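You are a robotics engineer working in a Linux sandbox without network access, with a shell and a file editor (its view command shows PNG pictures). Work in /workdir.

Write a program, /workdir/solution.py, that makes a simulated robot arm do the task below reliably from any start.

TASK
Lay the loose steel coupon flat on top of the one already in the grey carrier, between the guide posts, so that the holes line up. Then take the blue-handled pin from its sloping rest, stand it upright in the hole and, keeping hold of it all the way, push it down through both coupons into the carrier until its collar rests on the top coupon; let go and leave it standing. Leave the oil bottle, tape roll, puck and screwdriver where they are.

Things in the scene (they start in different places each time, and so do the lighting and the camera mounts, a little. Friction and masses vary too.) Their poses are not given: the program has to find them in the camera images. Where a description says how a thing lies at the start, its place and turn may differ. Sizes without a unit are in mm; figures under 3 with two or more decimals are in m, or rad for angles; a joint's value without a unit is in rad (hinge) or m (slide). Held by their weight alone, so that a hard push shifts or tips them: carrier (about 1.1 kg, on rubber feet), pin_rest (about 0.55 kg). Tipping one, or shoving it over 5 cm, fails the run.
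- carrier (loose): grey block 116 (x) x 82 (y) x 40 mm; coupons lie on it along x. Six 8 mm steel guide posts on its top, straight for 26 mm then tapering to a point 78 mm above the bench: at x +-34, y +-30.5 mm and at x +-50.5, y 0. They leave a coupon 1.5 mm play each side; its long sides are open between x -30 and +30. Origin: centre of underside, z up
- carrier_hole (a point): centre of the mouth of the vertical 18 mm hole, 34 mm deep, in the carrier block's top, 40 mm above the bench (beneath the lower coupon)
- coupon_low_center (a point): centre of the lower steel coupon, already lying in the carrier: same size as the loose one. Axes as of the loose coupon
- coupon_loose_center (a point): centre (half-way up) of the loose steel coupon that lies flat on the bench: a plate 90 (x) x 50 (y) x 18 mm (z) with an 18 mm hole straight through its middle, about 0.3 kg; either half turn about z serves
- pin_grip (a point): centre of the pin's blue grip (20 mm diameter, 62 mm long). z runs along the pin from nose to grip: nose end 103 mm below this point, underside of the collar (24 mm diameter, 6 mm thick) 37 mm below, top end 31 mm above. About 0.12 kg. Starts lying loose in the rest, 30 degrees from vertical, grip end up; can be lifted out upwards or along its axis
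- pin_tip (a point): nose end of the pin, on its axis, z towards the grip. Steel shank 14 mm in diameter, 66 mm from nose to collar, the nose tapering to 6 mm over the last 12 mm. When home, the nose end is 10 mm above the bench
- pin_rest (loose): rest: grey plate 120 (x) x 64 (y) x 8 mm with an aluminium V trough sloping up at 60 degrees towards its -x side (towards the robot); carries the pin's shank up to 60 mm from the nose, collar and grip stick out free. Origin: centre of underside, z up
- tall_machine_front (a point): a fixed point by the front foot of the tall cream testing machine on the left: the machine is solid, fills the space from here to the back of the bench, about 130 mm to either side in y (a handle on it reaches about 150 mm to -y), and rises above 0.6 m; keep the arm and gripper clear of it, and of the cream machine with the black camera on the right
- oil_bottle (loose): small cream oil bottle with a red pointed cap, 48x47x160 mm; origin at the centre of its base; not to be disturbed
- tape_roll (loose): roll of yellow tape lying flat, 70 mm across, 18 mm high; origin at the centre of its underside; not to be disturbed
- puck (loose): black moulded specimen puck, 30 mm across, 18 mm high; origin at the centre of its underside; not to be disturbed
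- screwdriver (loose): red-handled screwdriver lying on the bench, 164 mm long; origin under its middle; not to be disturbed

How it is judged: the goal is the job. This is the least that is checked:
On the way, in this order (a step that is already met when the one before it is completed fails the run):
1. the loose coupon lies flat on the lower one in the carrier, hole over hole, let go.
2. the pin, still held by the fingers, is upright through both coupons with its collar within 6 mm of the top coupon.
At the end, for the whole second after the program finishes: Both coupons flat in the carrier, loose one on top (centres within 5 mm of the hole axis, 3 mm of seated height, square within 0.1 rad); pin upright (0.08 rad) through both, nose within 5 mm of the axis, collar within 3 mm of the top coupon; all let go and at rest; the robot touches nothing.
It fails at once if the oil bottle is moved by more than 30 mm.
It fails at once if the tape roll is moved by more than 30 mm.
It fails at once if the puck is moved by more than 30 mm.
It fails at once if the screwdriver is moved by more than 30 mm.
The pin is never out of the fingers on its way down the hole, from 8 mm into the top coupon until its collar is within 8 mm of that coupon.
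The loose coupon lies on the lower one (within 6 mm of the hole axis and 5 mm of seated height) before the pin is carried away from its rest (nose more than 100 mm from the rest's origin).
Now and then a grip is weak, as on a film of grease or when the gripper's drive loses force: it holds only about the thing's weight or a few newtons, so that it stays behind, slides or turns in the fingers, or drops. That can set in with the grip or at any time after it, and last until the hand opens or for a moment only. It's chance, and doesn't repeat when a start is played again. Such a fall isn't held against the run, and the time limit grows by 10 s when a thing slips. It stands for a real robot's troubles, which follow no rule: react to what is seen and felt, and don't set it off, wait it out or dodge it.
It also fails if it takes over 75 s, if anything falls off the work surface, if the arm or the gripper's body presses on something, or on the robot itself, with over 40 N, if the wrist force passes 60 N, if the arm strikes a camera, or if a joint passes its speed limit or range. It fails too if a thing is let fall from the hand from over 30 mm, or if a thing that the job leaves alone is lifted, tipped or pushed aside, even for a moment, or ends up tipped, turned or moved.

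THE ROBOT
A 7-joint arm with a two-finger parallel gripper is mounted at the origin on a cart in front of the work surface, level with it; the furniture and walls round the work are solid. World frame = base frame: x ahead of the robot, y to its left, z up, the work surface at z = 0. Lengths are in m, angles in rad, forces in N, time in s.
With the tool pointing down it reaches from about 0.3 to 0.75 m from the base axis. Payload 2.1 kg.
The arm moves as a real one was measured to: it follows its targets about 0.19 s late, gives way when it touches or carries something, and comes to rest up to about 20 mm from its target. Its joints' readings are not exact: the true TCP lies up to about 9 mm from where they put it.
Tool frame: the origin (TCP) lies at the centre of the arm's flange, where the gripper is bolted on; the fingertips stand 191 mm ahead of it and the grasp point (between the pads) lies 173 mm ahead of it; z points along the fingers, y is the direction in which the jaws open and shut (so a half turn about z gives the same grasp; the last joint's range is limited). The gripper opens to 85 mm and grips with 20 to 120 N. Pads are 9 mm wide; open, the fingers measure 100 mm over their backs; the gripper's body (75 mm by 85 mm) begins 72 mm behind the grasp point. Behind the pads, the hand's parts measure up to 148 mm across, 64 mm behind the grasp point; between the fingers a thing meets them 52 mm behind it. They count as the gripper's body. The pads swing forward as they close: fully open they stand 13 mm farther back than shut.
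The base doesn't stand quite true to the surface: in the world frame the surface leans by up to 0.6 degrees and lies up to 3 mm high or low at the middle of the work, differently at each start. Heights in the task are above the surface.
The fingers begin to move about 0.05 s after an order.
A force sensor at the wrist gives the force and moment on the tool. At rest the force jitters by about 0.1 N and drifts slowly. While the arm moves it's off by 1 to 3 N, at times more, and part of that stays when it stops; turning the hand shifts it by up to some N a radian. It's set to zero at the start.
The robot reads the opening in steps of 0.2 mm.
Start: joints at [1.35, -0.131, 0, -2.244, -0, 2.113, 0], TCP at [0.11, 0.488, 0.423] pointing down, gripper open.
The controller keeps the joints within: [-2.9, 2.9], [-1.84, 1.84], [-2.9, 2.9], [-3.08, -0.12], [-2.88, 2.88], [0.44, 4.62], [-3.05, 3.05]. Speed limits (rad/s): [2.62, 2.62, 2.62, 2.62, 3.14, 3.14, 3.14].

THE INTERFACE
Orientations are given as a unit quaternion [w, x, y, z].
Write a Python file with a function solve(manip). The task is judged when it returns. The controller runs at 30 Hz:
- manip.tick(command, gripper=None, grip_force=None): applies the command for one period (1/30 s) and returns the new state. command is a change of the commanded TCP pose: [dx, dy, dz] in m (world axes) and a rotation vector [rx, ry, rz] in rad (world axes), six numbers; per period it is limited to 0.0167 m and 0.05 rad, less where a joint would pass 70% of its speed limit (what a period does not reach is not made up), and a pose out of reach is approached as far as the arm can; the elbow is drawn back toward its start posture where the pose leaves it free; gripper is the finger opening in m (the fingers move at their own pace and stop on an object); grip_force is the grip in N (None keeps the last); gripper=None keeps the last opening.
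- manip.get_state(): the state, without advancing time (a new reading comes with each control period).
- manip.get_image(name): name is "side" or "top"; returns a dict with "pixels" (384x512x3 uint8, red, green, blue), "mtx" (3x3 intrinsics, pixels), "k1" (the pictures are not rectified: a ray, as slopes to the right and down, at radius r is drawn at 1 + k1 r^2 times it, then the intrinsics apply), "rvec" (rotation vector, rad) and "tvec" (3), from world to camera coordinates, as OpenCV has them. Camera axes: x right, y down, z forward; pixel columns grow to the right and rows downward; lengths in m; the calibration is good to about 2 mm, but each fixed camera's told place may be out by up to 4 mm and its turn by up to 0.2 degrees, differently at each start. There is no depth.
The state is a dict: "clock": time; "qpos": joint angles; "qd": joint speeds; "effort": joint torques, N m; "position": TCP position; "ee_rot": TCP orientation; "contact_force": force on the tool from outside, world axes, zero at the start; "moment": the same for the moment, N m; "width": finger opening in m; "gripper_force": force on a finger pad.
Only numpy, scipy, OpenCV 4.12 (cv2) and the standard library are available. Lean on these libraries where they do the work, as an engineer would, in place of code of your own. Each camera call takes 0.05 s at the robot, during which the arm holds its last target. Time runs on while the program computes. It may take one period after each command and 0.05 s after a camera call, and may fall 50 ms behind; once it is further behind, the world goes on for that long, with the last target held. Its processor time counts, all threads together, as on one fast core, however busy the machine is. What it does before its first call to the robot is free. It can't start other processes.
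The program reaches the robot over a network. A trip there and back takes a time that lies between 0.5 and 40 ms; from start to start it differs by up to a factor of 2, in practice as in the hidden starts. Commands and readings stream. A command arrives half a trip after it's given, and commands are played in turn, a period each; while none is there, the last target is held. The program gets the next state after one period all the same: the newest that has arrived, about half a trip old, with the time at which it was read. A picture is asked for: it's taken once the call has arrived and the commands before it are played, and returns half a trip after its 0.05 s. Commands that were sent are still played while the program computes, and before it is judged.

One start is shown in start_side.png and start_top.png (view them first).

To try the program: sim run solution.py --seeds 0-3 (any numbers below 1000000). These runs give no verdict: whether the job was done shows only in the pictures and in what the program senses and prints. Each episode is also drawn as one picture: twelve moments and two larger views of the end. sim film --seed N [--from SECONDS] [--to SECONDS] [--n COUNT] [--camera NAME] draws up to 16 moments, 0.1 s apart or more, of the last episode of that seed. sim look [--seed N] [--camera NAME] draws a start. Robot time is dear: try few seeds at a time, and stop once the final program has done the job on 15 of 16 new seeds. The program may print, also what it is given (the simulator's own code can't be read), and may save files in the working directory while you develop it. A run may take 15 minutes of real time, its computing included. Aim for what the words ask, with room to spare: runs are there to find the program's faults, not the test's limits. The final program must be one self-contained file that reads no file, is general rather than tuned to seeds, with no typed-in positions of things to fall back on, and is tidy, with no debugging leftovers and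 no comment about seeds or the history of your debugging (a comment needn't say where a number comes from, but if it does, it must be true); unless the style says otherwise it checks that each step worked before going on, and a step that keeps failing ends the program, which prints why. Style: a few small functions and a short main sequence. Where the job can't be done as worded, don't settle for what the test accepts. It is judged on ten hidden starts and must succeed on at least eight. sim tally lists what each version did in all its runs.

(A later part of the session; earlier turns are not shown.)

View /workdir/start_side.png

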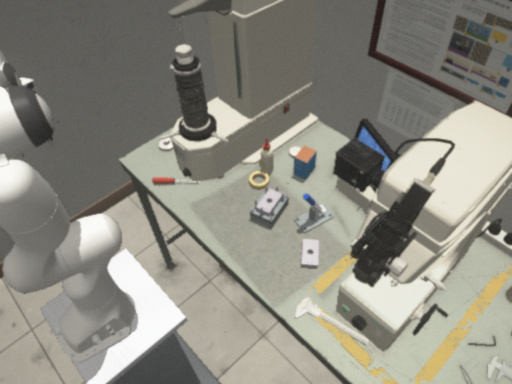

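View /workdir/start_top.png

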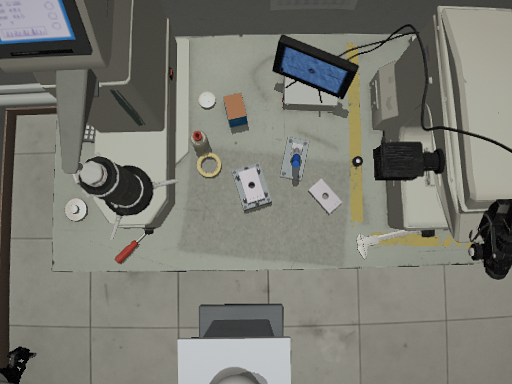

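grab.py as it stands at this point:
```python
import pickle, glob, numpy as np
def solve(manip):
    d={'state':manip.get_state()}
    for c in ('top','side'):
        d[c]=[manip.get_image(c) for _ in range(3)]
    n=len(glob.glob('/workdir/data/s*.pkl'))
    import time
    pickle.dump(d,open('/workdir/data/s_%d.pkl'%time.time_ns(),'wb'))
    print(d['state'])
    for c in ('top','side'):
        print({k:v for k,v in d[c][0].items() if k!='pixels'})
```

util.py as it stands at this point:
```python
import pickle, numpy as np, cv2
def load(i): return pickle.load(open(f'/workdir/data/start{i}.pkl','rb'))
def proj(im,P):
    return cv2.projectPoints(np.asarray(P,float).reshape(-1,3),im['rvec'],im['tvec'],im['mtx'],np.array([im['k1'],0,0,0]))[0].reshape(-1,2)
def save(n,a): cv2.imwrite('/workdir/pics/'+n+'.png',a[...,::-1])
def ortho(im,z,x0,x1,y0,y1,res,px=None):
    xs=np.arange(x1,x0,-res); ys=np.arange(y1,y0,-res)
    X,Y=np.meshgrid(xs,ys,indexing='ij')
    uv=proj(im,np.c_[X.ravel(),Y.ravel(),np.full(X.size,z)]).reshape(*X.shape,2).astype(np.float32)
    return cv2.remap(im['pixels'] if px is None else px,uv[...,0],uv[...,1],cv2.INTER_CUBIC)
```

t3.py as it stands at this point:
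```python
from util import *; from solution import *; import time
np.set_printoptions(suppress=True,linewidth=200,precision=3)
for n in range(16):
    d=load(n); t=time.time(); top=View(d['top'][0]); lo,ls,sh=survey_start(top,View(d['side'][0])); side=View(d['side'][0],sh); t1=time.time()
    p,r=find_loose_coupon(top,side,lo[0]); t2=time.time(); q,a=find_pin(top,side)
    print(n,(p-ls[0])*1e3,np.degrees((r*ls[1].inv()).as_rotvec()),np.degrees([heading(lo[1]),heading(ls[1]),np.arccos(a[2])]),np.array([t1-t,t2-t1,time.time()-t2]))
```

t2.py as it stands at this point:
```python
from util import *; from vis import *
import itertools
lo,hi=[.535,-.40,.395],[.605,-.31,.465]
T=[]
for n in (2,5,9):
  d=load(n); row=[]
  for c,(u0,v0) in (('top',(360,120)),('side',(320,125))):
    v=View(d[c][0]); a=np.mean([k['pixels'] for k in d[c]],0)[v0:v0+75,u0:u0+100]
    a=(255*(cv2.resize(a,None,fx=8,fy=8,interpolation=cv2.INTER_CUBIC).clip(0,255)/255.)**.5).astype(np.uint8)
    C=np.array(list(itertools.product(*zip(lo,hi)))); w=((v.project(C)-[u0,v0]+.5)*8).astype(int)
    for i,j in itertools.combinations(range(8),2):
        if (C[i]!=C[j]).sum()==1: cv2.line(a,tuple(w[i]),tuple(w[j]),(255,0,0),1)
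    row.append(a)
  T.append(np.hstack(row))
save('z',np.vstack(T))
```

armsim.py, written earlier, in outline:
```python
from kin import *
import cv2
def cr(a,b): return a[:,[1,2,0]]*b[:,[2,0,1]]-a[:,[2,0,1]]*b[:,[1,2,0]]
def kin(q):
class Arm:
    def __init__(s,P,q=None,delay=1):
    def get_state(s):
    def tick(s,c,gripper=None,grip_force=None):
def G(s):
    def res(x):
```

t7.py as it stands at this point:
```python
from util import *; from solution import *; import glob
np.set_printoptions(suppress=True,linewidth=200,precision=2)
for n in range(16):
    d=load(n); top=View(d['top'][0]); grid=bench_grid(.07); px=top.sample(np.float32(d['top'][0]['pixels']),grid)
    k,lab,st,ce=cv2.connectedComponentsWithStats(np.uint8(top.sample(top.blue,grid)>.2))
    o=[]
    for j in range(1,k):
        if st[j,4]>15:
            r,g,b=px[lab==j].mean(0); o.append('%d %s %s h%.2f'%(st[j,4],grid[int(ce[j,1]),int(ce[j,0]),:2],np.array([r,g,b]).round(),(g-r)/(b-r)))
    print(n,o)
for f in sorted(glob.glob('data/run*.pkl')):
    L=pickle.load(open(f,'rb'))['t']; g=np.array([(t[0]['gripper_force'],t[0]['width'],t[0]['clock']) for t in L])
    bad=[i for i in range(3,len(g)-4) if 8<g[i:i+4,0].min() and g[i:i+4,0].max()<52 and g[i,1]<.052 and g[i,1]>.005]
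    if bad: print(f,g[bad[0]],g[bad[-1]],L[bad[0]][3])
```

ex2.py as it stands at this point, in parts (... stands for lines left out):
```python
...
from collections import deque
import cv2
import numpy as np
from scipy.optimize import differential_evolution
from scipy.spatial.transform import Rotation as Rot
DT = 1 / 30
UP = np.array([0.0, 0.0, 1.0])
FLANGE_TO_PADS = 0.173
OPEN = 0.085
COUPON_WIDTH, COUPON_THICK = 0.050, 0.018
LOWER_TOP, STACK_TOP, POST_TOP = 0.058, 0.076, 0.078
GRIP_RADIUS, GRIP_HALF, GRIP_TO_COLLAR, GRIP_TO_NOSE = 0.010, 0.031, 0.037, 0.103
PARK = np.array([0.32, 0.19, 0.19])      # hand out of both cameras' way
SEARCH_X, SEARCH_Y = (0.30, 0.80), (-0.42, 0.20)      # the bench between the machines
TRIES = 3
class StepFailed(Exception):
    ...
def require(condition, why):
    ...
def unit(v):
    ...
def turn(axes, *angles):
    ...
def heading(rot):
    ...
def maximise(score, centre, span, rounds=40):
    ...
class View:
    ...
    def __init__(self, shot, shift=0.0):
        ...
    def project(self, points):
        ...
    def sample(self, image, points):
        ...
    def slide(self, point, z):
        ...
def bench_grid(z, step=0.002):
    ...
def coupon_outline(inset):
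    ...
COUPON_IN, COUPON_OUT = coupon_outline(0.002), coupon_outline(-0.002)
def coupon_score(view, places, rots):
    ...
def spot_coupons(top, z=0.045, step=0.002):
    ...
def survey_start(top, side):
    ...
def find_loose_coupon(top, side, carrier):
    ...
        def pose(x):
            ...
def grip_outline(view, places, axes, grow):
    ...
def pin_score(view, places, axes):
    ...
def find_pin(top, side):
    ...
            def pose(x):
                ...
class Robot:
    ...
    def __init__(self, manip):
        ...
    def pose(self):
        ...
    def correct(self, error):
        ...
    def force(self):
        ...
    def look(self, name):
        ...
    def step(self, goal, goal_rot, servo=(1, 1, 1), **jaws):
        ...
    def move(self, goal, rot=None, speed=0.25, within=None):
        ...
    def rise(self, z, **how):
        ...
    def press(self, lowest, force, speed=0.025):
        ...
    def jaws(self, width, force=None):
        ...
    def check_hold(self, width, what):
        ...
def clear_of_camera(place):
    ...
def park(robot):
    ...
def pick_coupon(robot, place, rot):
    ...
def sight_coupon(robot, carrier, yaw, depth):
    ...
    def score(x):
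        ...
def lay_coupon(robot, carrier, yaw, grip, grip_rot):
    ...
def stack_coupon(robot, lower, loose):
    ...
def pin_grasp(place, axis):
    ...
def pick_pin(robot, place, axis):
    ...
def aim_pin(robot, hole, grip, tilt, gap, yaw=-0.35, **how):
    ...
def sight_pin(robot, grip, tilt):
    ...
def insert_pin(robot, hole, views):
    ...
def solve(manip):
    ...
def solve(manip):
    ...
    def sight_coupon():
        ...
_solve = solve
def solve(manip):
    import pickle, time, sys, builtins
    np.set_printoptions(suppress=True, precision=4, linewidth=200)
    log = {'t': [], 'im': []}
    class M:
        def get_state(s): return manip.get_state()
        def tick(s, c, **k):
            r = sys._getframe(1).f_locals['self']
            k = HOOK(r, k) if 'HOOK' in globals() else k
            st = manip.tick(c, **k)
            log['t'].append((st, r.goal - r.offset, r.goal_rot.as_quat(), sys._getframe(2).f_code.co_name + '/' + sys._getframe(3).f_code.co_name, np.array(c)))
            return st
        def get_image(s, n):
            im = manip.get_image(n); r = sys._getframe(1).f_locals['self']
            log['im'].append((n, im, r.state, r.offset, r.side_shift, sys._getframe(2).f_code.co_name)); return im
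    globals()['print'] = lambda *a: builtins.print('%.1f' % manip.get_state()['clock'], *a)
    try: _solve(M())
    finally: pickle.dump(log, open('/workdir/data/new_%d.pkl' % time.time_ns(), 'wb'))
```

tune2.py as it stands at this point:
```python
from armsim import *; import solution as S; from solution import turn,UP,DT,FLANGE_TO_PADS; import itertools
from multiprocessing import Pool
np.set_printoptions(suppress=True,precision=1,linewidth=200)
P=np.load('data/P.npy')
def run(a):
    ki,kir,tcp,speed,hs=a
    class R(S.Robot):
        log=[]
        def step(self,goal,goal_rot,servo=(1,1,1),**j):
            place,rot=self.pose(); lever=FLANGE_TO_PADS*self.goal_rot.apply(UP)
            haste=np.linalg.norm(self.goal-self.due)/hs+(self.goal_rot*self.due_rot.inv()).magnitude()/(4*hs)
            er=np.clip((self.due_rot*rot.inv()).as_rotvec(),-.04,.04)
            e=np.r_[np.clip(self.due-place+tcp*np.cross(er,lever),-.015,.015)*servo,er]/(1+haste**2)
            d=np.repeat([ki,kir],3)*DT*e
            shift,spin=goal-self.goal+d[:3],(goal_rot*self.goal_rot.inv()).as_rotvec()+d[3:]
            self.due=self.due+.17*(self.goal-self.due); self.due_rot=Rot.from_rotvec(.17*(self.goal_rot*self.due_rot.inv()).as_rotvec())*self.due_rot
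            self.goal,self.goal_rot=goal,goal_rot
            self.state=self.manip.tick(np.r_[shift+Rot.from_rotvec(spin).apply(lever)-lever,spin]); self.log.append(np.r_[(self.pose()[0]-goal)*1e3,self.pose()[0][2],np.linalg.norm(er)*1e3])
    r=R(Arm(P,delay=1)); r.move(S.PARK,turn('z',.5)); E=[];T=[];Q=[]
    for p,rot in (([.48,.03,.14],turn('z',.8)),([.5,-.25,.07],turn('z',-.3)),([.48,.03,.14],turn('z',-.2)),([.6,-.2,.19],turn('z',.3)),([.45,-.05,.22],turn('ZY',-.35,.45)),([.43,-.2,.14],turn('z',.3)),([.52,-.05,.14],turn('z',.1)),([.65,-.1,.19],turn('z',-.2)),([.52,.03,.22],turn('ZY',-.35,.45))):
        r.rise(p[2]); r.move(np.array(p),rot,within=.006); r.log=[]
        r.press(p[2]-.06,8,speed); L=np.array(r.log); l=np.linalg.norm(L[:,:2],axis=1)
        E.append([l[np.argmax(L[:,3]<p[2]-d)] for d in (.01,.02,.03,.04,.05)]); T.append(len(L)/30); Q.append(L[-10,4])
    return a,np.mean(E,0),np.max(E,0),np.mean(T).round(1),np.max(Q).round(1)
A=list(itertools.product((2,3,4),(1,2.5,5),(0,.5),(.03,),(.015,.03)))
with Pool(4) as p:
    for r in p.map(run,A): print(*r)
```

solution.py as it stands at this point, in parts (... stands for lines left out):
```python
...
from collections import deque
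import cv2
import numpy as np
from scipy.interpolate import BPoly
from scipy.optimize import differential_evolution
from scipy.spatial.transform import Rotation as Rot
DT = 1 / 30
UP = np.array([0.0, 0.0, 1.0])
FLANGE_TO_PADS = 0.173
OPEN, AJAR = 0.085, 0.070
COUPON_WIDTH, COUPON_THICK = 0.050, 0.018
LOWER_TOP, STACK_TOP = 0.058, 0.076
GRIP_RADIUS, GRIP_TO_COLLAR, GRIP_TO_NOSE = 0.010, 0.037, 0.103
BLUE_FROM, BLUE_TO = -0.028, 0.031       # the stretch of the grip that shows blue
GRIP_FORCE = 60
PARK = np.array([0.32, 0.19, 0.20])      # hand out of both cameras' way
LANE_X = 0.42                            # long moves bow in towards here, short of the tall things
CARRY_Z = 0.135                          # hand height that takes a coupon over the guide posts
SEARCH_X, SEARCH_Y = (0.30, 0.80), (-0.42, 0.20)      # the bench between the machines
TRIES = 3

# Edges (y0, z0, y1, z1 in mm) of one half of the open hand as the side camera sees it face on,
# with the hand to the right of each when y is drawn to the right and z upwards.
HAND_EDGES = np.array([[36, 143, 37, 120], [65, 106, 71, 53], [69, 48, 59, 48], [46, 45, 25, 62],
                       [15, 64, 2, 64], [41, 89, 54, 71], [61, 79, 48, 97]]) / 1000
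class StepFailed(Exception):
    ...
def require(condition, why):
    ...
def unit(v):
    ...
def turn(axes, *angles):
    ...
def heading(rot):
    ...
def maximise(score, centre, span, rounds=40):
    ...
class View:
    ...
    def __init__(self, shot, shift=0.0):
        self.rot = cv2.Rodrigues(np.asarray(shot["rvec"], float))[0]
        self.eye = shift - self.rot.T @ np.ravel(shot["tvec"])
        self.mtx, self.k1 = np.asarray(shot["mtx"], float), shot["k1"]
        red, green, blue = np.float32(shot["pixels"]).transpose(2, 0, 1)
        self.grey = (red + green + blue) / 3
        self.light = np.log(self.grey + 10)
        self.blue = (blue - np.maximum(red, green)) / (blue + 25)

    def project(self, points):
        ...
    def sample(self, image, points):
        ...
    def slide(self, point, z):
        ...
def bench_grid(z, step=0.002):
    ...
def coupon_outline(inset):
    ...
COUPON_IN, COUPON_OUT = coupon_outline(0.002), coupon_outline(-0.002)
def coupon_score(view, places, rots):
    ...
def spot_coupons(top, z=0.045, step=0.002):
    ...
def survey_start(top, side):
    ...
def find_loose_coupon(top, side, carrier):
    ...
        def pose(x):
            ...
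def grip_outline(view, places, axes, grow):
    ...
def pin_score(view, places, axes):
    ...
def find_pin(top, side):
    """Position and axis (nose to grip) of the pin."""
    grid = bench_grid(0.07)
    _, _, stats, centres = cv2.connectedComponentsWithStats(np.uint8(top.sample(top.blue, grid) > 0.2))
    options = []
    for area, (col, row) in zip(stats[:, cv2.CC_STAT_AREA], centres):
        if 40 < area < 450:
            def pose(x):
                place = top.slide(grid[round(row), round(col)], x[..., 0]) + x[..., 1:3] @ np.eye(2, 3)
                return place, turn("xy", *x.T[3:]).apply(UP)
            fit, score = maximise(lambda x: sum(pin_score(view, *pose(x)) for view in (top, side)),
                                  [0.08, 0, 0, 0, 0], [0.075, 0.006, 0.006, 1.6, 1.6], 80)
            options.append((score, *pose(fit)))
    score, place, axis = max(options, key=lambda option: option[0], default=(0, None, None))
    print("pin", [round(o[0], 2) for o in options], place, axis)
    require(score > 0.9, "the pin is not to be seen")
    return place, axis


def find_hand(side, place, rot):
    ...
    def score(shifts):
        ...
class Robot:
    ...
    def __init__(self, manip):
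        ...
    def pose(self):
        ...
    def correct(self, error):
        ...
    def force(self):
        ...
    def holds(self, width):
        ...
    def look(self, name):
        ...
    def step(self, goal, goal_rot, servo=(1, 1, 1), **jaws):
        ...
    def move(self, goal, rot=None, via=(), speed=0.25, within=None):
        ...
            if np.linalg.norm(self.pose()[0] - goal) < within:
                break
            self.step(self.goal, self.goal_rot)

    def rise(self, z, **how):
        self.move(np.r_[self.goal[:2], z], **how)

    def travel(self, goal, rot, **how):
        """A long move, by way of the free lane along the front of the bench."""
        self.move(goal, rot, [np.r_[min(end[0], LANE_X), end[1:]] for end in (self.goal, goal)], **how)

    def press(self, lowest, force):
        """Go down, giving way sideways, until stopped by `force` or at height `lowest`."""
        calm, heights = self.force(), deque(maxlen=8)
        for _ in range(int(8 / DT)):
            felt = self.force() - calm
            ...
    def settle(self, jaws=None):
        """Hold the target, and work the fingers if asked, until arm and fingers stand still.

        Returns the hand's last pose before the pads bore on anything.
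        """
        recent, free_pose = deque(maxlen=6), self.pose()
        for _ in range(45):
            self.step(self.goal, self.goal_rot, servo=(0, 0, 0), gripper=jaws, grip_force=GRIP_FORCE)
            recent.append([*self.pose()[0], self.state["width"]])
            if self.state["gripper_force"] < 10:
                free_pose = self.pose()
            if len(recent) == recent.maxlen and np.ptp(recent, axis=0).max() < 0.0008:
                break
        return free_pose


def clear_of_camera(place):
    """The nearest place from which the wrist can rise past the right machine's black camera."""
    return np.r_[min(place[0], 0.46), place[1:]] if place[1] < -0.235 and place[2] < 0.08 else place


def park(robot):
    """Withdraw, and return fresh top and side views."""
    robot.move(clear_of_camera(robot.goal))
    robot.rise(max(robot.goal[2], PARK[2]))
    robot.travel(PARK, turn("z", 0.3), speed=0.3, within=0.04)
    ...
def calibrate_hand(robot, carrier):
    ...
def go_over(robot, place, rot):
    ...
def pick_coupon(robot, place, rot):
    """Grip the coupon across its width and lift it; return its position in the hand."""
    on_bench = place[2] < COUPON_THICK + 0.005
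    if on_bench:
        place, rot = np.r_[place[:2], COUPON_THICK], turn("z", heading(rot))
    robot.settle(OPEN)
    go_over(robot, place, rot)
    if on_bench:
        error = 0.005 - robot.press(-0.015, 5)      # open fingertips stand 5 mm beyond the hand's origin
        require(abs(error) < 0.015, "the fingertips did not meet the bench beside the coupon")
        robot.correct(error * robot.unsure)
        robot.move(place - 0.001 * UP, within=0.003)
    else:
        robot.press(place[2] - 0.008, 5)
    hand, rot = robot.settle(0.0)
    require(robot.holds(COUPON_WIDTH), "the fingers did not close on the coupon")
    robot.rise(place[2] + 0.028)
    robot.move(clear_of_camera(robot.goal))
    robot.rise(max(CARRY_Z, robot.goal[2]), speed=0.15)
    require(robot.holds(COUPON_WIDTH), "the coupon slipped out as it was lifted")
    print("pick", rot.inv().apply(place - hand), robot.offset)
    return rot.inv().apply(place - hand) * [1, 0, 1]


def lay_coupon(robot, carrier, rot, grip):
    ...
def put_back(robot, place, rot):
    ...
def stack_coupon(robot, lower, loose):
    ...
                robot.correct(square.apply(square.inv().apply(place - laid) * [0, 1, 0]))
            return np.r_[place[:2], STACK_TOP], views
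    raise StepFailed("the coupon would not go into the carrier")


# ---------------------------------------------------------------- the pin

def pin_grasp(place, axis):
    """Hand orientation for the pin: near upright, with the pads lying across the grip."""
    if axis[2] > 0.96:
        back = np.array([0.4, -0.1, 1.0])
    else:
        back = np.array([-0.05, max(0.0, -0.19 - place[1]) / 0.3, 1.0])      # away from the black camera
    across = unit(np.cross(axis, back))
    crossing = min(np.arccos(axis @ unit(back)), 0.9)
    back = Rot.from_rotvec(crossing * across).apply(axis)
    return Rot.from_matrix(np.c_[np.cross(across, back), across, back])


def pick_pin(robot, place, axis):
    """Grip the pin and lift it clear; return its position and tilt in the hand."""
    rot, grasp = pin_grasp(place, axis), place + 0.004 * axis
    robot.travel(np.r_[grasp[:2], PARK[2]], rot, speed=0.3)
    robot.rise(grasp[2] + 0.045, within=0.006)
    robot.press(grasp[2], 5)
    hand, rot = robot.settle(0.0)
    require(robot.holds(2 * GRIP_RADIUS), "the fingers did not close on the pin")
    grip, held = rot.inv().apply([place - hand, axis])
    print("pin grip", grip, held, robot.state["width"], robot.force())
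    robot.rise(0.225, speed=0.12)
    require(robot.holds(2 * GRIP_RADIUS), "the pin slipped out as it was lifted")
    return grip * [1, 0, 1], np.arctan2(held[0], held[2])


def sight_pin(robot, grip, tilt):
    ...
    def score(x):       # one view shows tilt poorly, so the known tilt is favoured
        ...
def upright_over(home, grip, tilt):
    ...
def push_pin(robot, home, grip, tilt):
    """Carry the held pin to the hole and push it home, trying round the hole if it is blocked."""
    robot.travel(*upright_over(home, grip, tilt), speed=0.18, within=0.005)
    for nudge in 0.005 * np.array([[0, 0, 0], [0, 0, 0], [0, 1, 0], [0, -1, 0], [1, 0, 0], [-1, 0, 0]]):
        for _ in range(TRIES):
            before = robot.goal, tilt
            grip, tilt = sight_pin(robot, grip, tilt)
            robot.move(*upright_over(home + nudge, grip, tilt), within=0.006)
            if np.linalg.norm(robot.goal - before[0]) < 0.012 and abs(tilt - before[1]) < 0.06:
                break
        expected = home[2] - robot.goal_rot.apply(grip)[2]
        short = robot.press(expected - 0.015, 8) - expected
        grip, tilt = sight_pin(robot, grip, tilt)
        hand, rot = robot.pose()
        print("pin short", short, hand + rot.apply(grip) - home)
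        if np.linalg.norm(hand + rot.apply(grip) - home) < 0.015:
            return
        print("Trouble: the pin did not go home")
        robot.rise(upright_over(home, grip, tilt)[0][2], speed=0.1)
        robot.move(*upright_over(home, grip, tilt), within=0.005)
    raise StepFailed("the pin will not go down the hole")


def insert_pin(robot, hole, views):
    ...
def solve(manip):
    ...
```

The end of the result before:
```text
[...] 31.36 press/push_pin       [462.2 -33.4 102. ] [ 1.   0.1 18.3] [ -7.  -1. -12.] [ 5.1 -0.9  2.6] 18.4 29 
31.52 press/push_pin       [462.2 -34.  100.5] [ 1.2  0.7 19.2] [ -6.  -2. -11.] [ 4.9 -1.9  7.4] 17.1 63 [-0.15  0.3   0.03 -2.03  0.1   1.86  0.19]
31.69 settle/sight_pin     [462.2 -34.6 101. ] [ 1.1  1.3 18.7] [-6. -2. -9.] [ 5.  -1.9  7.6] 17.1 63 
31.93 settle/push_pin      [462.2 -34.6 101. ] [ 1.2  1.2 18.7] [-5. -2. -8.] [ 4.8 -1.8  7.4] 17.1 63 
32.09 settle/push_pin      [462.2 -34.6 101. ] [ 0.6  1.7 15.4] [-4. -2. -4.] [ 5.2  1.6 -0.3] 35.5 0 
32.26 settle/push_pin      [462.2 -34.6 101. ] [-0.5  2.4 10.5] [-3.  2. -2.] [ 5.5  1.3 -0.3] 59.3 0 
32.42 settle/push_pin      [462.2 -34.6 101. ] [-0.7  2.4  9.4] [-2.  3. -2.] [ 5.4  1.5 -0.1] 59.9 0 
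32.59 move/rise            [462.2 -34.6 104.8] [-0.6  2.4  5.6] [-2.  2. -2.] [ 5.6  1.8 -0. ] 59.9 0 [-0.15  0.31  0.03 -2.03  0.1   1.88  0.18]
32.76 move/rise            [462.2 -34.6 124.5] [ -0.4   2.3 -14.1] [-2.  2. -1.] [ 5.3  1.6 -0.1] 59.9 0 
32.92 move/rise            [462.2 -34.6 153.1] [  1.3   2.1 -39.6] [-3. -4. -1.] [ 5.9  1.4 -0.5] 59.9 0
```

```bash
cd /workdir; sed -i 's/range(3)\]/range(1)]/' grab.py; sim run grab.py --seeds 100-131 >/dev/null; i=16; for f in $(ls data/s_*.pkl); do mv $f data/start$i.pkl; i=$((i+1)); done
python3 - <<'E'
s=open('solution.py').read()
s=s.replace('''        self.blue = (blue - np.maximum(red, green)) / (blue + 25)
''','''        self.blue = (blue - np.maximum(red, green)) / (blue + 25)
        self.teal = np.float32(green - red > 0.48 * (blue - red))       # the box on the bench, not the pin
''')
s=s.replace('''    _, _, stats, centres = cv2.connectedComponentsWithStats(np.uint8(top.sample(top.blue, grid) > 0.2))
''','''    blue = (top.sample(top.blue, grid) > 0.2) & (top.sample(top.teal, grid) < 0.5)
    _, _, stats, centres = cv2.connectedComponentsWithStats(np.uint8(blue))
''')
open('solution.py','w').write(s)
E
cat > t3.py <<'E'
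from util import *; import solution as S; from solution import *; import glob
from multiprocessing import Pool
np.set_printoptions(suppress=True,linewidth=200,precision=3)
Q=[]; mx=S.maximise
def m(*a,**k):
    r=mx(*a,**k); Q.append(round(float(r[1]),2)); return r
S.maximise=m; S.print=lambda *a:None
def f(n):
    Q.clear(); d=load(n); top=View(d['top'][0]); lo,ls,sh=survey_start(top,View(d['side'][0])); side=View(d['side'][0],sh)
    p,r=find_loose_coupon(top,side,lo[0]); q,a=find_pin(top,side)
    return '%d %s carrier %s coupon %s %.0f pin %s %.1f err %.1f'%(n,Q,lo[0][:2],ls[0][:2],np.degrees(heading(ls[1])),q,np.degrees(np.arccos(a[2])),1e3*np.linalg.norm(p-ls[0]))
with Pool(4) as P: print('\n'.join(P.map(f,range(48))))
for fn in sorted(glob.glob('data/run*.pkl')):
    L=[i for i in pickle.load(open(fn,'rb'))['im']]; K=[i for i in L if i[5]=='park']
    if not K: continue
    lo=survey_start(View(L[0][1]),View(L[1][1]))[0]; Q.clear(); p,r=find_loose_coupon(View(K[0][1]),View(K[1][1],K[1][4]),lo[0]); print(fn,Q,p-lo[0])
E
OMP_NUM_THREADS=1 python3 t3.py
```

```text
0 [0.82, 0.68, 1.04, 0.51, 1.36, 1.21, 1.56] carrier [ 0.5   -0.011] coupon [ 0.431 -0.173] 6 pin [ 0.563 -0.13   0.121] 29.4 err 0.5
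1 [0.76, 0.66, 1.16, 0.39, 1.32, 1.33, 1.42] carrier [ 0.489 -0.002] coupon [ 0.429 -0.21 ] 10 pin [ 0.663 -0.116  0.121] 28.5 err 0.4
2 [0.73, 0.79, 0.46, 1.19, 1.39, 1.39, 1.51] carrier [ 0.522 -0.082] coupon [ 0.505 -0.277] -31 pin [ 0.6  -0.22  0.12] 29.5 err 0.4
3 [0.67, 0.69, 0.43, 1.12, 1.27, 1.27, 1.52] carrier [ 0.438 -0.017] coupon [ 0.464 -0.21 ] -6 pin [ 0.567 -0.07   0.122] 30.4 err 1.2
4 [0.64, 0.68, 0.46, 1.09, 1.24, 1.22, 1.41] carrier [0.474 0.024] coupon [ 0.455 -0.145] -2 pin [ 0.602 -0.165  0.121] 29.6 err 0.4
5 [0.74, 0.84, 0.42, 1.14, 1.35, 1.45, 1.58] carrier [0.526 0.031] coupon [ 0.525 -0.207] -30 pin [ 0.586 -0.12   0.124] 29.1 err 0.8
6 [0.75, 0.69, 0.43, 1.2, 1.38, 1.29, 1.37] carrier [ 0.495 -0.053] coupon [ 0.496 -0.283] 0 pin [ 0.627 -0.113  0.121] 30.0 err 0.6
7 [0.68, 0.74, 0.48, 1.12, 1.3, 1.32, 1.5] carrier [ 0.524 -0.003] coupon [ 0.442 -0.151] 36 pin [ 0.573 -0.171  0.121] 29.8 err 0.3
8 [0.73, 0.79, 0.38, 1.17, 1.33, 1.4, 1.4] carrier [ 0.544 -0.049] coupon [ 0.531 -0.275] 17 pin [ 0.62  -0.157  0.119] 30.2 err 1.1
9 [0.81, 0.71, 1.24, 0.48, 1.45, 1.35, 1.43] carrier [ 0.501 -0.041] coupon [ 0.472 -0.193] -9 pin [ 0.653 -0.178  0.121] 29.9 err 0.6
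10 [0.79, 0.71, 0.79, 0.2, 1.18, 1.14, 1.41] carrier [ 0.428 -0.06 ] coupon [ 0.492 -0.185] 16 pin [ 0.589 -0.094  0.121] 29.8 err 0.5
11 [0.77, 0.69, 0.47, 1.26, 1.44, 1.32, 1.49] carrier [ 0.477 -0.016] coupon [ 0.496 -0.231] -14 pin [ 0.596 -0.086  0.122] 30.5 err 1.1
12 [0.77, 0.76, 1.19, 0.48, 1.36, 1.4, 1.47] carrier [ 0.461 -0.031] coupon [ 0.485 -0.22 ] -15 pin [ 0.568 -0.144  0.12 ] 29.3 err 0.2
13 [0.82, 0.85, 1.2, 0.56, 1.39, 1.53, 1.48] carrier [0.477 0.034] coupon [ 0.416 -0.136] -8 pin [ 0.571 -0.256  0.122] 30.8 err 0.3
14 [0.78, 0.78, 0.5, 0.99, 1.31, 1.27, 1.52] carrier [0.442 0.044] coupon [ 0.405 -0.205] 22 pin [ 0.57  -0.053  0.121] 30.2 err 1.5
15 [0.8, 0.64, 1.27, 0.42, 1.44, 1.31, 1.43] carrier [ 0.53  -0.075] coupon [ 0.434 -0.162] -16 pin [ 0.639 -0.2    0.121] 30.9 err 0.4
16 [0.78, 0.64, 1.16, 0.53, 1.33, 1.3, 1.38] carrier [0.427 0.02 ] coupon [ 0.433 -0.231] 18 pin [ 0.65  -0.123  0.121] 30.2 err 0.4
17 [0.76, 0.77, 0.55, 1.32, 1.44, 1.44, 1.56] carrier [ 0.423 -0.136] coupon [ 0.437 -0.297] -30 pin [ 0.588 -0.197  0.123] 30.9 err 0.4
18 [0.79, 0.67, 1.26, 0.49, 1.43, 1.35, 1.42] carrier [0.531 0.027] coupon [ 0.516 -0.229] 10 pin [ 0.637 -0.171  0.122] 28.5 err 0.4
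19 [0.71, 0.77, 0.53, 1.19, 1.3, 1.42, 1.39] carrier [ 0.533 -0.04 ] coupon [ 0.478 -0.162] 43 pin [ 0.645 -0.244  0.12 ] 29.9 err 0.1
20 [0.77, 0.71, 1.06, 0.42, 1.29, 1.29, 1.56] carrier [ 0.503 -0.14 ] coupon [ 0.404 -0.268] -7 pin [ 0.627 -0.162  0.119] 29.9 err 0.3
21 [0.72, 0.66, 0.78, 0.21, 1.01, 1.15, 1.46] carrier [0.61  0.027] coupon [ 0.469 -0.225] -26 pin [ 0.665 -0.152  0.122] 30.2 err 0.2
22 [0.8, 0.77, 0.62, 1.32, 1.48, 1.46, 1.52] carrier [ 0.439 -0.069] coupon [ 0.442 -0.279] 26 pin [ 0.585 -0.173  0.122] 30.4 err 1.3
23 [0.66, 0.68, 0.6, 1.19, 1.29, 1.29, 1.49] carrier [ 0.546 -0.008] coupon [ 0.47  -0.165] 25 pin [ 0.613 -0.253  0.122] 29.7 err 0.6
24 [0.86, 0.73, 1.2, 0.58, 1.45, 1.46, 1.52] carrier [ 0.617 -0.073] coupon [ 0.422 -0.244] 15 pin [ 0.567 -0.226  0.122] 30.0 err 1.4
25 [0.82, 0.78, 1.27, 0.49, 1.46, 1.46, 1.55] carrier [ 0.588 -0.132] coupon [ 0.438 -0.178] 2 pin [ 0.573 -0.275  0.122] 30.0 err 0.6
26 [0.79, 0.79, 0.98, 0.41, 1.29, 1.32, 1.68] carrier [0.514 0.047] coupon [ 0.525 -0.204] 9 pin [ 0.607 -0.084  0.124] 28.7 err 0.2
27 [0.75, 0.73, 0.41, 0.65, 1.22, 0.94, 1.56] carrier [ 0.428 -0.031] coupon [ 0.529 -0.184] 38 pin [ 0.637 -0.064  0.125] 30.4 err 1.1
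28 [0.8, 0.75, 1.1, 0.5, 1.36, 1.34, 1.53] carrier [0.511 0.027] coupon [ 0.543 -0.129] 10 pin [ 0.676 -0.153  0.123] 29.9 err 0.7
29 [0.69, 0.71, 0.49, 1.2, 1.32, 1.32, 1.43] carrier [ 0.58 -0.09] coupon [ 0.43  -0.159] -14 pin [ 0.584 -0.285  0.121] 30.0 err 0.6
30 [0.76, 0.7, 1.28, 0.61, 1.4, 1.43, 1.56] carrier [ 0.538 -0.026] coupon [ 0.424 -0.195] 3 pin [ 0.625 -0.249  0.122] 30.9 err 0.3
31 [0.73, 0.59, 1.12, 0.61, 1.32, 1.19, 1.47] carrier [0.552 0.01 ] coupon [ 0.497 -0.201] 9 pin [ 0.561 -0.294  0.123] 29.7 err 1.2
32 [0.77, 0.71, 1.15, 0.5, 1.37, 1.31, 1.49] carrier [ 0.521 -0.017] coupon [ 0.55 -0.26] -3 pin [ 0.586 -0.151  0.122] 29.9 err 0.4
33 [0.83, 0.79, 0.17, 0.69, 1.28, 1.08, 1.52] carrier [0.533 0.034] coupon [ 0.475 -0.168] 3 pin [ 0.582 -0.201  0.12 ] 30.3 err 0.9
34 [0.66, 0.74, 0.52, 1.12, 1.27, 1.31, 1.52] carrier [ 0.472 -0.034] coupon [ 0.482 -0.196] 30 pin [ 0.663 -0.15   0.122] 31.1 err 0.4
35 [0.85, 0.73, 1.41, 0.45, 1.57, 1.47, 1.49] carrier [ 0.44  -0.149] coupon [ 0.445 -0.294] -22 pin [ 0.564 -0.049  0.123] 30.4 err 0.5
36 [0.82, 0.49, 1.01, 0.42, 1.38, 1.07, 1.43] carrier [ 0.417 -0.117] coupon [ 0.571 -0.18 ] -10 pin [ 0.64  -0.102  0.122] 30.1 err 1.0
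37 [0.67, 0.78, 0.39, 1.16, 1.3, 1.38, 1.42] carrier [0.53  0.014] coupon [ 0.521 -0.181] -31 pin [ 0.649 -0.149  0.123] 30.7 err 0.3
38 [0.76, 0.72, 1.27, 0.41, 1.39, 1.4, 1.41] carrier [ 0.604 -0.048] coupon [ 0.494 -0.233] 5 pin [ 0.624 -0.22   0.12 ] 29.7 err 0.8
39 [0.83, 0.78, 0.54, 1.24, 1.49, 1.4, 1.49] carrier [ 0.523 -0.1  ] coupon [ 0.433 -0.241] -29 pin [ 0.688 -0.128  0.122] 30.2 err 0.7
40 [0.82, 0.68, 1.25, 0.56, 1.45, 1.34, 1.48] carrier [ 0.62  -0.076] coupon [ 0.449 -0.269] 32 pin [ 0.562 -0.211  0.123] 29.8 err 0.7
41 [0.69, 0.68, 0.43, 1.15, 1.28, 1.28, 1.48] carrier [ 0.444 -0.046] coupon [ 0.507 -0.191] 17 pin [ 0.635 -0.094  0.12 ] 30.0 err 0.2
42 [0.76, 0.84, 0.66, 1.31, 1.44, 1.51, 1.54] carrier [ 0.456 -0.057] coupon [ 0.487 -0.285] 30 pin [ 0.595 -0.074  0.121] 29.6 err 0.9
43 [0.71, 0.74, 0.52, 1.09, 1.31, 1.28, 1.48] carrier [ 0.539 -0.023] coupon [ 0.418 -0.117] 35 pin [ 0.569 -0.263  0.12 ] 29.4 err 0.1
44 [0.71, 0.77, 0.55, 1.05, 1.27, 1.29, 1.59] carrier [ 0.613 -0.162] coupon [ 0.466 -0.187] 38 pin [ 0.6   -0.042  0.12 ] 28.6 err 0.6
45 [0.78, 0.79, 1.07, 0.54, 1.3, 1.35, 1.48] carrier [ 0.542 -0.055] coupon [ 0.415 -0.22 ] -9 pin [ 0.563 -0.172  0.121] 29.8 err 0.4
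46 [0.87, 0.77, 1.22, 0.48, 1.46, 1.47, 1.48] carrier [0.54  0.008] coupon [ 0.431 -0.226] -12 pin [ 0.616 -0.26   0.12 ] 29.9 err 0.6
47 [0.79, 0.78, 1.21, 0.44, 1.4, 1.43, 1.49] carrier [ 0.472 -0.014] coupon [ 0.495 -0.184] 4 pin [ 0.64  -0.159  0.12 ] 30.0 err 0.4
data/run0.pkl [1.34, 0.54] [-0.001  0.001  0.018]
data/run1.pkl [1.32, 0.53] [0.001 0.    0.018]
data/run10i.pkl [1.18, 1.14] [ 0.058 -0.112 -0.041]
data/run11.pkl [1.42, 0.71] [0.002 0.001 0.018]
data/run11a.pkl [1.42, 0.71] [0.002 0.001 0.018]
data/run12i.pkl [1.38, 0.68] [ 0.001 -0.001  0.017]
data/run13.pkl [1.4, 0.53] [0.    0.    0.019]
data/run2.pkl [1.36, 0.56] [0.001 0.    0.019]
data/run2a.pkl [1.36, 0.56] [0.001 0.    0.019]
data/run3.pkl [1.26, 0.59] [0.001 0.001 0.017]
data/run4.pkl [1.26, 0.59] [0.002 0.    0.017]
data/run5.pkl [1.42, 0.64] [0.001 0.    0.02 ]
data/run6.pkl [1.3, 0.52] [0.    0.001 0.018]
data/run7.pkl [1.34, 0.59] [-0.001  0.     0.019]
data/run8.pkl [1.46, 0.55] [-0.     0.001  0.017]
data/run9.pkl [1.37, 0.62] [0.001 0.001 0.017]
```

```bash
cd /workdir; cat > t2.py <<'E'
from util import *; from solution import *
d=load(2); top,side=View(d['top'][0]),View(d['side'][0])
A=cv2.resize(d['top'][0]['pixels'][20:130,260:390],None,fx=7,fy=7,interpolation=cv2.INTER_CUBIC)
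B=cv2.resize(d['side'][0]['pixels'][100:210,300:430],None,fx=7,fy=7,interpolation=cv2.INTER_CUBIC)
A=(255*(A/255.)**.55).astype(np.uint8);B=(255*(B/255.)**.55).astype(np.uint8)
for uv,col in (((286,34),(255,0,0)),((278,67),(0,255,0)),((362,66),(0,0,255)),((351,96),(255,255,0)),((289,104),(255,0,255))):
    xy=cv2.undistortPoints(np.float64([[uv]]),top.mtx,np.array([top.k1,0,0,0.]))[0,0]; r=np.r_[xy,1]@top.rot
    cv2.circle(A,(int((uv[0]-260+.5)*7),int((uv[1]-20+.5)*7)),4,col,-1)
    for z in np.arange(.05,.36,.05):
        p=top.eye+r*(z-top.eye[2])/r[2]; w=(side.project(p)-[300,100]+.5)*7
        cv2.circle(B,tuple(w.astype(int)),3,col,-1); cv2.putText(B,'%d'%round(z*100),tuple(w.astype(int)),0,.5,col)
        print(uv,p.round(3),end=' ')
    print()
save('z',np.hstack([A,B]))
out=[]
for n in range(48):
    d=load(n); top=View(d['top'][0]); lo,ls,sh=survey_start(top,View(d['side'][0])); side=View(d['side'][0],sh)
    import solution; solution.print=lambda *a:None
    pin=find_pin(top,side); g=bench_grid(.135); r,gr,b=top.sample(np.float32(d['top'][0]['pixels']),g).transpose(2,0,1)
    m=((r-gr)/(r+10)>.45)&(g[...,0]>.5)&(g[...,1]>-.3)&~((g[...,0]>.72)&(abs(g[...,1]+.02)<.04)); bo=np.median(g[m],0) if m.sum()>10 else np.array([2.,2,0])
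    out.append((lo,ls,pin,bo))
pickle.dump(out,open('data/layouts.pkl','wb'))
print(sorted(round(float(np.linalg.norm((o[3]-o[0][0])[:2])),3) for o in out)[:8],sorted(round(float(np.linalg.norm((o[3]-o[2][0])[:2])),3) for o in out)[:8]); print(np.array([o[3][:2] for o in out]).round(2).tolist())
E
python3 t2.py
```

View /workdir/pics/z.png

```text
(286, 34) [ 1.028 -0.156  0.05 ] (286, 34) [ 1.005 -0.153  0.1  ] (286, 34) [ 0.981 -0.149  0.15 ] (286, 34) [ 0.957 -0.145  0.2  ] (286, 34) [ 0.934 -0.141  0.25 ] (286, 34) [ 0.91  -0.138  0.3  ] (286, 34) [ 0.886 -0.134  0.35 ] 
(278, 67) [ 0.924 -0.128  0.05 ] (278, 67) [ 0.904 -0.125  0.1  ] (278, 67) [ 0.884 -0.123  0.15 ] (278, 67) [ 0.865 -0.12   0.2  ] (278, 67) [ 0.845 -0.117  0.25 ] (278, 67) [ 0.825 -0.115  0.3  ] (278, 67) [ 0.805 -0.112  0.35 ] 
(362, 66) [ 0.921 -0.376  0.05 ] (362, 66) [ 0.902 -0.364  0.1  ] (362, 66) [ 0.882 -0.353  0.15 ] (362, 66) [ 0.862 -0.341  0.2  ] (362, 66) [ 0.842 -0.329  0.25 ] (362, 66) [ 0.823 -0.317  0.3  ] (362, 66) [ 0.803 -0.305  0.35 ] 
(351, 96) [ 0.829 -0.337  0.05 ] (351, 96) [ 0.813 -0.326  0.1  ] (351, 96) [ 0.797 -0.316  0.15 ] (351, 96) [ 0.78  -0.306  0.2  ] (351, 96) [ 0.764 -0.295  0.25 ] (351, 96) [ 0.747 -0.285  0.3  ] (351, 96) [ 0.731 -0.275  0.35 ] 
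(289, 104) [ 0.81  -0.155  0.05 ] (289, 104) [ 0.794 -0.152  0.1  ] (289, 104) [ 0.779 -0.148  0.15 ] (289, 104) [ 0.763 -0.144  0.2  ] (289, 104) [ 0.747 -0.141  0.25 ] (289, 104) [ 0.732 -0.137  0.3  ] (289, 104) [ 0.716 -0.133  0.35 ] 
[0.114, 0.117, 0.146, 0.168, 0.171, 0.185, 0.188, 0.193] [0.117, 0.164, 0.167, 0.176, 0.183, 0.189, 0.196, 0.197]
[[2.0, 2.0], [0.7, 0.06], [0.74, 0.07], [0.68, 0.09], [0.65, -0.06], [0.71, 0.07], [0.71, 0.07], [0.69, -0.05], [0.74, 0.07], [0.73, 0.07], [0.72, 0.08], [0.73, 0.09], [0.69, 0.04], [0.7, 0.06], [0.74, 0.07], [2.0, 2.0], [0.76, 0.07], [0.75, 0.08], [0.73, 0.06], [2.0, 2.0], [0.71, 0.06], [0.72, 0.04], [0.73, 0.09], [0.73, 0.09], [0.68, 0.06], [0.72, 0.07], [0.73, 0.09], [0.74, 0.06], [0.69, 0.07], [2.0, 2.0], [0.74, 0.09], [0.75, 0.08], [0.73, 0.08], [0.75, 0.06], [0.74, 0.09], [0.7, 0.07], [0.74, 0.06], [2.0, 2.0], [0.55, 0.06], [0.7, 0.08], [2.0, 2.0], [0.74, 0.07], [0.71, 0.09], [0.73, 0.09], [0.75, 0.09], [0.68, 0.05], [0.75, 0.06], [0.7, 0.07]]
```

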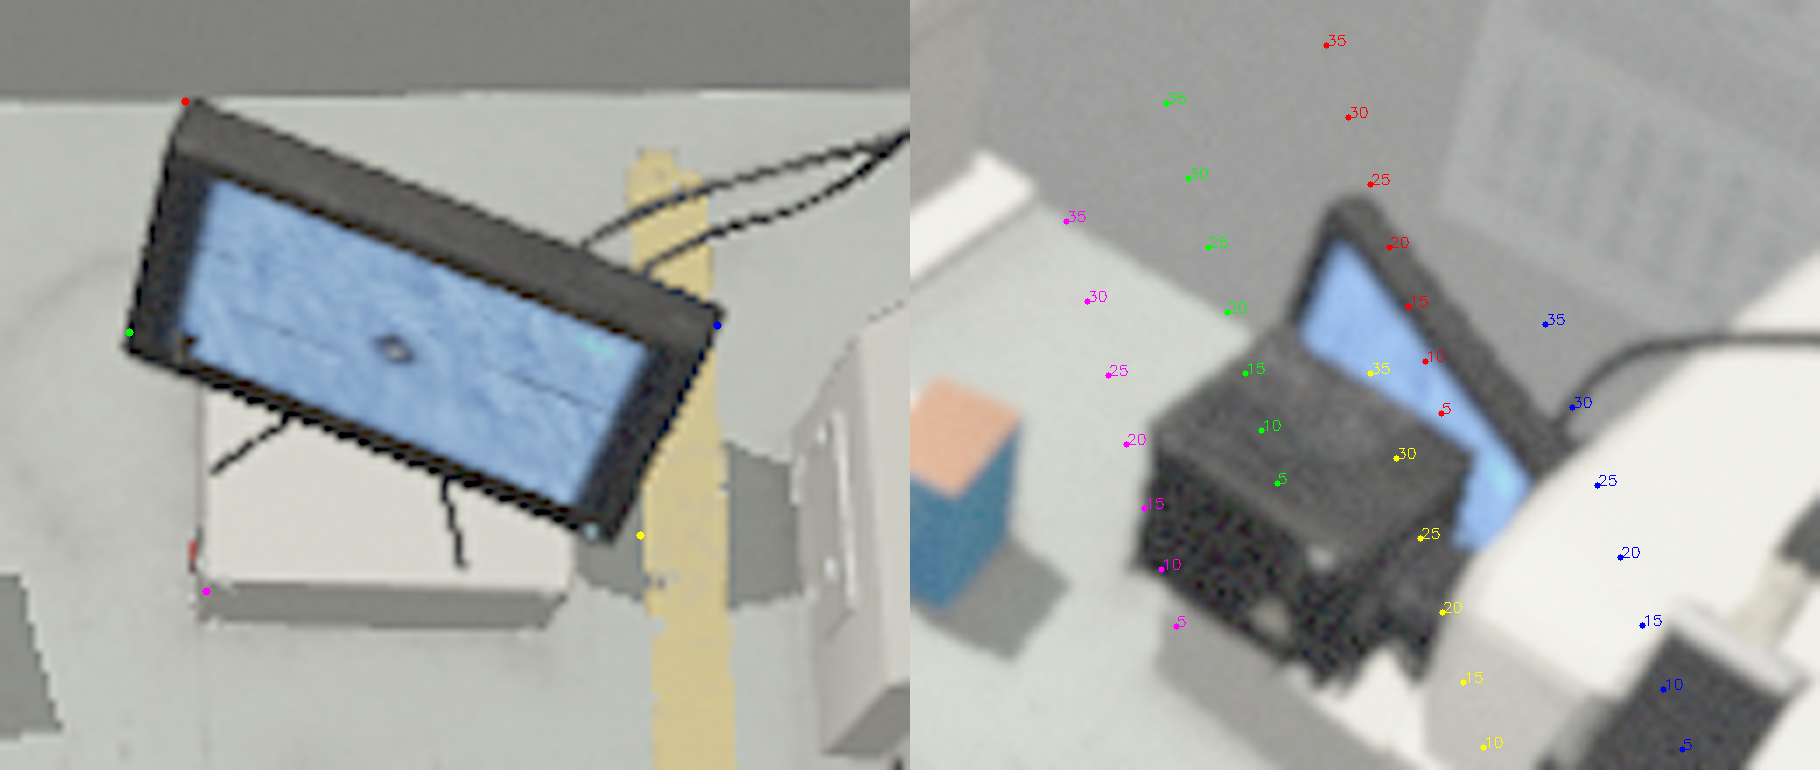

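```bash
cd /workdir; python3 - <<'E'
import re
s=open('solution.py').read()
s=re.sub(r'\n *print\("(pin|hand|pick|coupon short|stack|pin grip|held pin|pin short|end)",.*','',s)
s=s.replace('''LANE_X = 0.42                            # long moves bow in towards here, short of the tall things
''','')
s=s.replace('''    def travel(self, goal, rot, **how):
        """A long move, by way of the free lane along the front of the bench."""
        self.move(goal, rot, [np.r_[min(end[0], LANE_X), end[1:]] for end in (self.goal, goal)], **how)
''','''    def travel(self, goal, rot, lane=0.42, **how):
        """A long move that bows in towards x = `lane`, in front of the tall things."""
        self.move(goal, rot, [np.r_[min(end[0], lane), end[1:]] for end in (self.goal, goal)], **how)
''')
s=s.replace('''        return free_pose
''','''        return free_pose

    def grip(self, width, what):
        """Close on a thing, anew if the pads feel slack; return the hand's pose as they met it."""
        for _ in range(TRIES):
            pose = self.settle(0.0)
            require(self.holds(width), f"the fingers did not close on the {what}")
            if self.state["gripper_force"] > 0.75 * GRIP_FORCE:
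                return pose
            print(f"Trouble: the grip on the {what} is weak")
            self.settle(width + 0.01)
        raise StepFailed(f"the {what} cannot be gripped firmly")
''')
s=s.replace('''    hand, rot = robot.settle(0.0)
    require(robot.holds(COUPON_WIDTH), "the fingers did not close on the coupon")
''','''    hand, rot = robot.grip(COUPON_WIDTH, "coupon")
''').replace('''    hand, rot = robot.settle(0.0)
    require(robot.holds(2 * GRIP_RADIUS), "the fingers did not close on the pin")
''','''    hand, rot = robot.grip(2 * GRIP_RADIUS, "pin")
''')
a=s.index("def pin_grasp"); b=s.index("    robot.travel(np.r_[grasp[:2]")
s=s[:a]+'''def pin_grasp(place, axis):
    """The hand's pose for the pin: as upright as may be, with the pads lying across the grip."""
    if axis[2] > 0.96:      # standing in the hole
        back = np.array([0.4, -0.1, 1.0])
    else:                   # on the right of the bench, lean away from the black camera
        back = np.array([-0.05, max(0.0, -0.19 - place[1]) / 0.3, 1.0])
    across = unit(np.cross(axis, back))
    back = Rot.from_rotvec(min(np.arccos(axis @ unit(back)), 0.9) * across).apply(axis)
    grasp = place + 0.004 * axis
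    grasp += back * max(0.0, 0.021 - grasp[2]) / back[2]       # fingertips stay off the bench
    wrist = grasp + 0.33 * back
    require(-0.33 < wrist[1] < 0.13 and 0.3 < wrist[0] < 0.8, "the pin lies where the hand cannot take it")
    return grasp, Rot.from_matrix(np.c_[np.cross(across, back), across, back])


def pick_pin(robot, place, axis):
    """Grip the pin and lift it clear; return its position and tilt in the hand."""
    grasp, rot = pin_grasp(place, axis)
'''+s[b:]
s=s.replace("robot.travel(*upright_over(home, grip, tilt), speed=0.18, within=0.005)","robot.travel(*upright_over(home, grip, tilt), lane=0.5, speed=0.15, within=0.005)")
open('solution.py','w').write(s)

w=open('wrap.txt').read()
w=w.replace("    try: _solve(M())","""    def trace(name):
        f = globals()[name]
        def g(*a):
            r = f(*a); print(name, *[x.as_euler('ZYX') if isinstance(x, Rot) else np.asarray(x) for x in (r if isinstance(r, tuple) else [r])]); return r
        globals()[name] = g
    for n in 'find_hand pick_coupon lay_coupon find_loose_coupon find_pin pick_pin sight_pin'.split(): trace(n)
    try: _solve(M())""")
open('wrap.txt','w').write(w)
E
cat > sweep.py <<'E'
from armsim import *; import solution as S; from solution import *; import pickle,sys
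from multiprocessing import Pool
np.set_printoptions(suppress=True,precision=2,linewidth=200)
P=np.load('data/P.npy'); LY=pickle.load(open('data/layouts.pkl','rb'))
def box(p,lo,hi): return np.linalg.norm(np.maximum(np.maximum(np.array(lo)-p,p-hi),0),axis=1)
def cap(p,a,b):
    a,b=np.array(a),np.array(b); t=np.clip((p-a)@(b-a)/((b-a)@(b-a)),0,1); return np.linalg.norm(p-a-t[:,None]*(b-a),axis=1)
def run(n):
    lo,ls,(pin,ax),bo=LY[n]; best={}; Q=[]; st={'held':None,'pinhome':False}
    class A(Arm):
        def get_state(s): return dict(super().get_state(),gripper_force=60*(st['held'] is not None))
        def tick(s,c,gripper=None,grip_force=None):
            r=super().tick(c); F=frames(s.q); H=F[7]@np.array([[1,0,0,0],[0,-1,0,0],[0,0,-1,.173],[0,0,0,1]]); g=H[:3,3]
            if gripper is not None:
                st['held']=None if gripper>0 else 'c' if g[2]<.05 else 'p'; s.w=gripper if gripper>0 else .047 if st['held']=='c' else .0175
                if st['held']=='p': st['pinhome']=True; st['pl']=(np.linalg.inv(H)@np.array([np.r_[pin-k*ax,1] for k in (.1,.07,.04)]).T).T[:,:3]
            sp=[(0,y*(s.w/2+.004),z,.007) for y in(-1,1) for z in(-.005,.015)]+[(0,y*.059,z,.016) for y in(-1,1) for z in(.058,.08,.1)]+[(0,0,z,.045) for z in(.11,.15,.19,.24,.28,.318)]+[(.03+k*.014,-.03-k*.014+j,.2,.03) for k in(0,1) for j in (0,)]
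            if st['held']=='c': sp+=[(x,y,-.009,.009) for x in(-.038,0,.038) for y in(-.018,.018)]
            if st['held']=='p': sp+=[(*q,.008) for q in st['pl']]
            sp=np.array(sp); p=sp[:,:3]@H[:3,:3].T+g; rad=sp[:,3]
            ex=np.array([(F[4]@[0,y,z,1])[:3] for y,z in((0,0),(.08,0),(.07,-.08),(0,-.2),(0,-.3))]); p=np.vstack([p,ex]); rad=np.r_[rad,[.055,.05,.04,.06,.06]]
            D={'cam':box(p,(.535,-.47,.415),(.61,-.31,.48)),'right':np.minimum(box(p,(.45,-.8,0),(.9,-.42,.12)),box(p,(.54,-.8,0),(.9,-.39,.42))),'tall':box(p,(.47,.15,0),(1,.45,.8)),'mon':np.minimum(cap(p,(.94,-.14,.24),(.83,-.33,.25)),cap(p,(.91,-.12,.1),(.81,-.32,.1)))-.02,
               'bottle':np.minimum(cap(p,(*bo[:2],0),(*bo[:2],.1))-.026,cap(p,(*bo[:2],0),(*bo[:2],.15))-.012)}
            who=sys._getframe(3).f_code.co_name+'/'+sys._getframe(4).f_code.co_name
            if not st['pinhome'] and 'pin' not in who and 'grip' not in who: D['pin']=cap(p,pin+.025*ax,pin-.1*ax)-.012
            if not('lay' in who or 'stack' in who or 'push' in who or 'pin' in who or (st['held'] is None and abs(g-lo[0])[:2].max()<.02)): D['carrier']=box(lo[1].inv().apply(p-[*lo[0][:2],0]),(-.058,-.041,0),(.058,.041,.078))
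            for k,d in D.items():
                d=d-rad
                if d.min()<best.get(k,(9,))[0]: best[k]=(round(d.min()*1e3)/1e3,who,int(d.argmin()),n)
            Q.append(s.q.copy()); return s.get_state()
    class V: eye=np.array([0,-.68,1.1])
    S.Robot.look=lambda s,n:V; S.survey_start=lambda *a:(lo,ls,np.zeros(3)); S.find_hand=lambda *a:np.zeros(3)
    S.find_loose_coupon=lambda *a:(lo[0]+.018*UP,lo[1]); S.find_pin=lambda *a:(lo[0]+.055*UP,UP) if st['pinhome'] else (pin,ax)
    S.sight_pin=lambda r,g,t:(g,t)
    S.Robot.press=lambda s,l,f:PR(s,l+(.018 if l<0 else .013 if f==8 else 0),f)
    msg=[]; S.print=lambda *a:msg.append(a); a=A(P); S.solve(a); Q=np.array(Q)
    return best,Q.min(0),Q.max(0),a.t,msg
PR=S.Robot.press
with Pool(4) as p: R=p.map(run,range(48))
for k in R[0][0]: print(k,sorted(r[0][k] for r in R)[:4])
print(np.min([r[1] for r in R],0),np.max([r[2] for r in R],0),max(r[3] for r in R),{str(r[4]) for r in R})
E
OMP_NUM_THREADS=1 OPENBLAS_NUM_THREADS=1 python3 sweep.py
```

```text
cam [(0.013, 'pick_coupon/stack_coupon', 15, 8), (0.021, '<lambda>/pick_coupon', 15, 2), (0.022, 'pick_coupon/stack_coupon', 15, 32), (0.023, 'rise/pick_pin', 17, 43)]
right [(0.022, 'pick_coupon/stack_coupon', 17, 2), (0.031, 'pick_coupon/stack_coupon', 17, 6), (0.036, 'pick_coupon/stack_coupon', 4, 42), (0.039, 'pick_coupon/stack_coupon', 4, 8)]
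tall [(-0.032, 'travel/park', 19, 21), (-0.027, 'travel/park', 19, 26), (-0.025, 'travel/park', 19, 33), (-0.021, 'travel/park', 19, 5)]
mon [(0.09, 'rise/park', 17, 44), (0.106, 'rise/pick_pin', 18, 19), (0.113, 'insert_pin/solve', 17, 25), (0.117, 'rise/pick_pin', 18, 28)]
bottle [(0.031, 'stack_coupon/solve', 7, 38), (0.033, '<lambda>/lay_coupon', 23, 21), (0.039, 'rise/pick_pin', 7, 4), (0.054, 'rise/park', 7, 24)]
pin [(0.011, '<lambda>/pick_coupon', 9, 5), (0.022, '<lambda>/pick_coupon', 9, 36), (0.024, '<lambda>/pick_coupon', 9, 2), (0.024, 'travel/go_over', 1, 40)]
carrier [(-0.002, '<lambda>/pick_coupon', 7, 15), (0.0, 'rise/pick_coupon', 7, 10), (0.024, '<lambda>/pick_coupon', 7, 35), (0.029, '<lambda>/pick_coupon', 7, 28)]
[-0.71 -0.91 -1.   -2.92 -0.55  1.24 -1.21] [ 1.35  0.86  0.38 -0.89  0.33  2.83  0.36] 33.90000000000064 {"[('Done: the coupons are stacked and the pin is home.',)]"}
```

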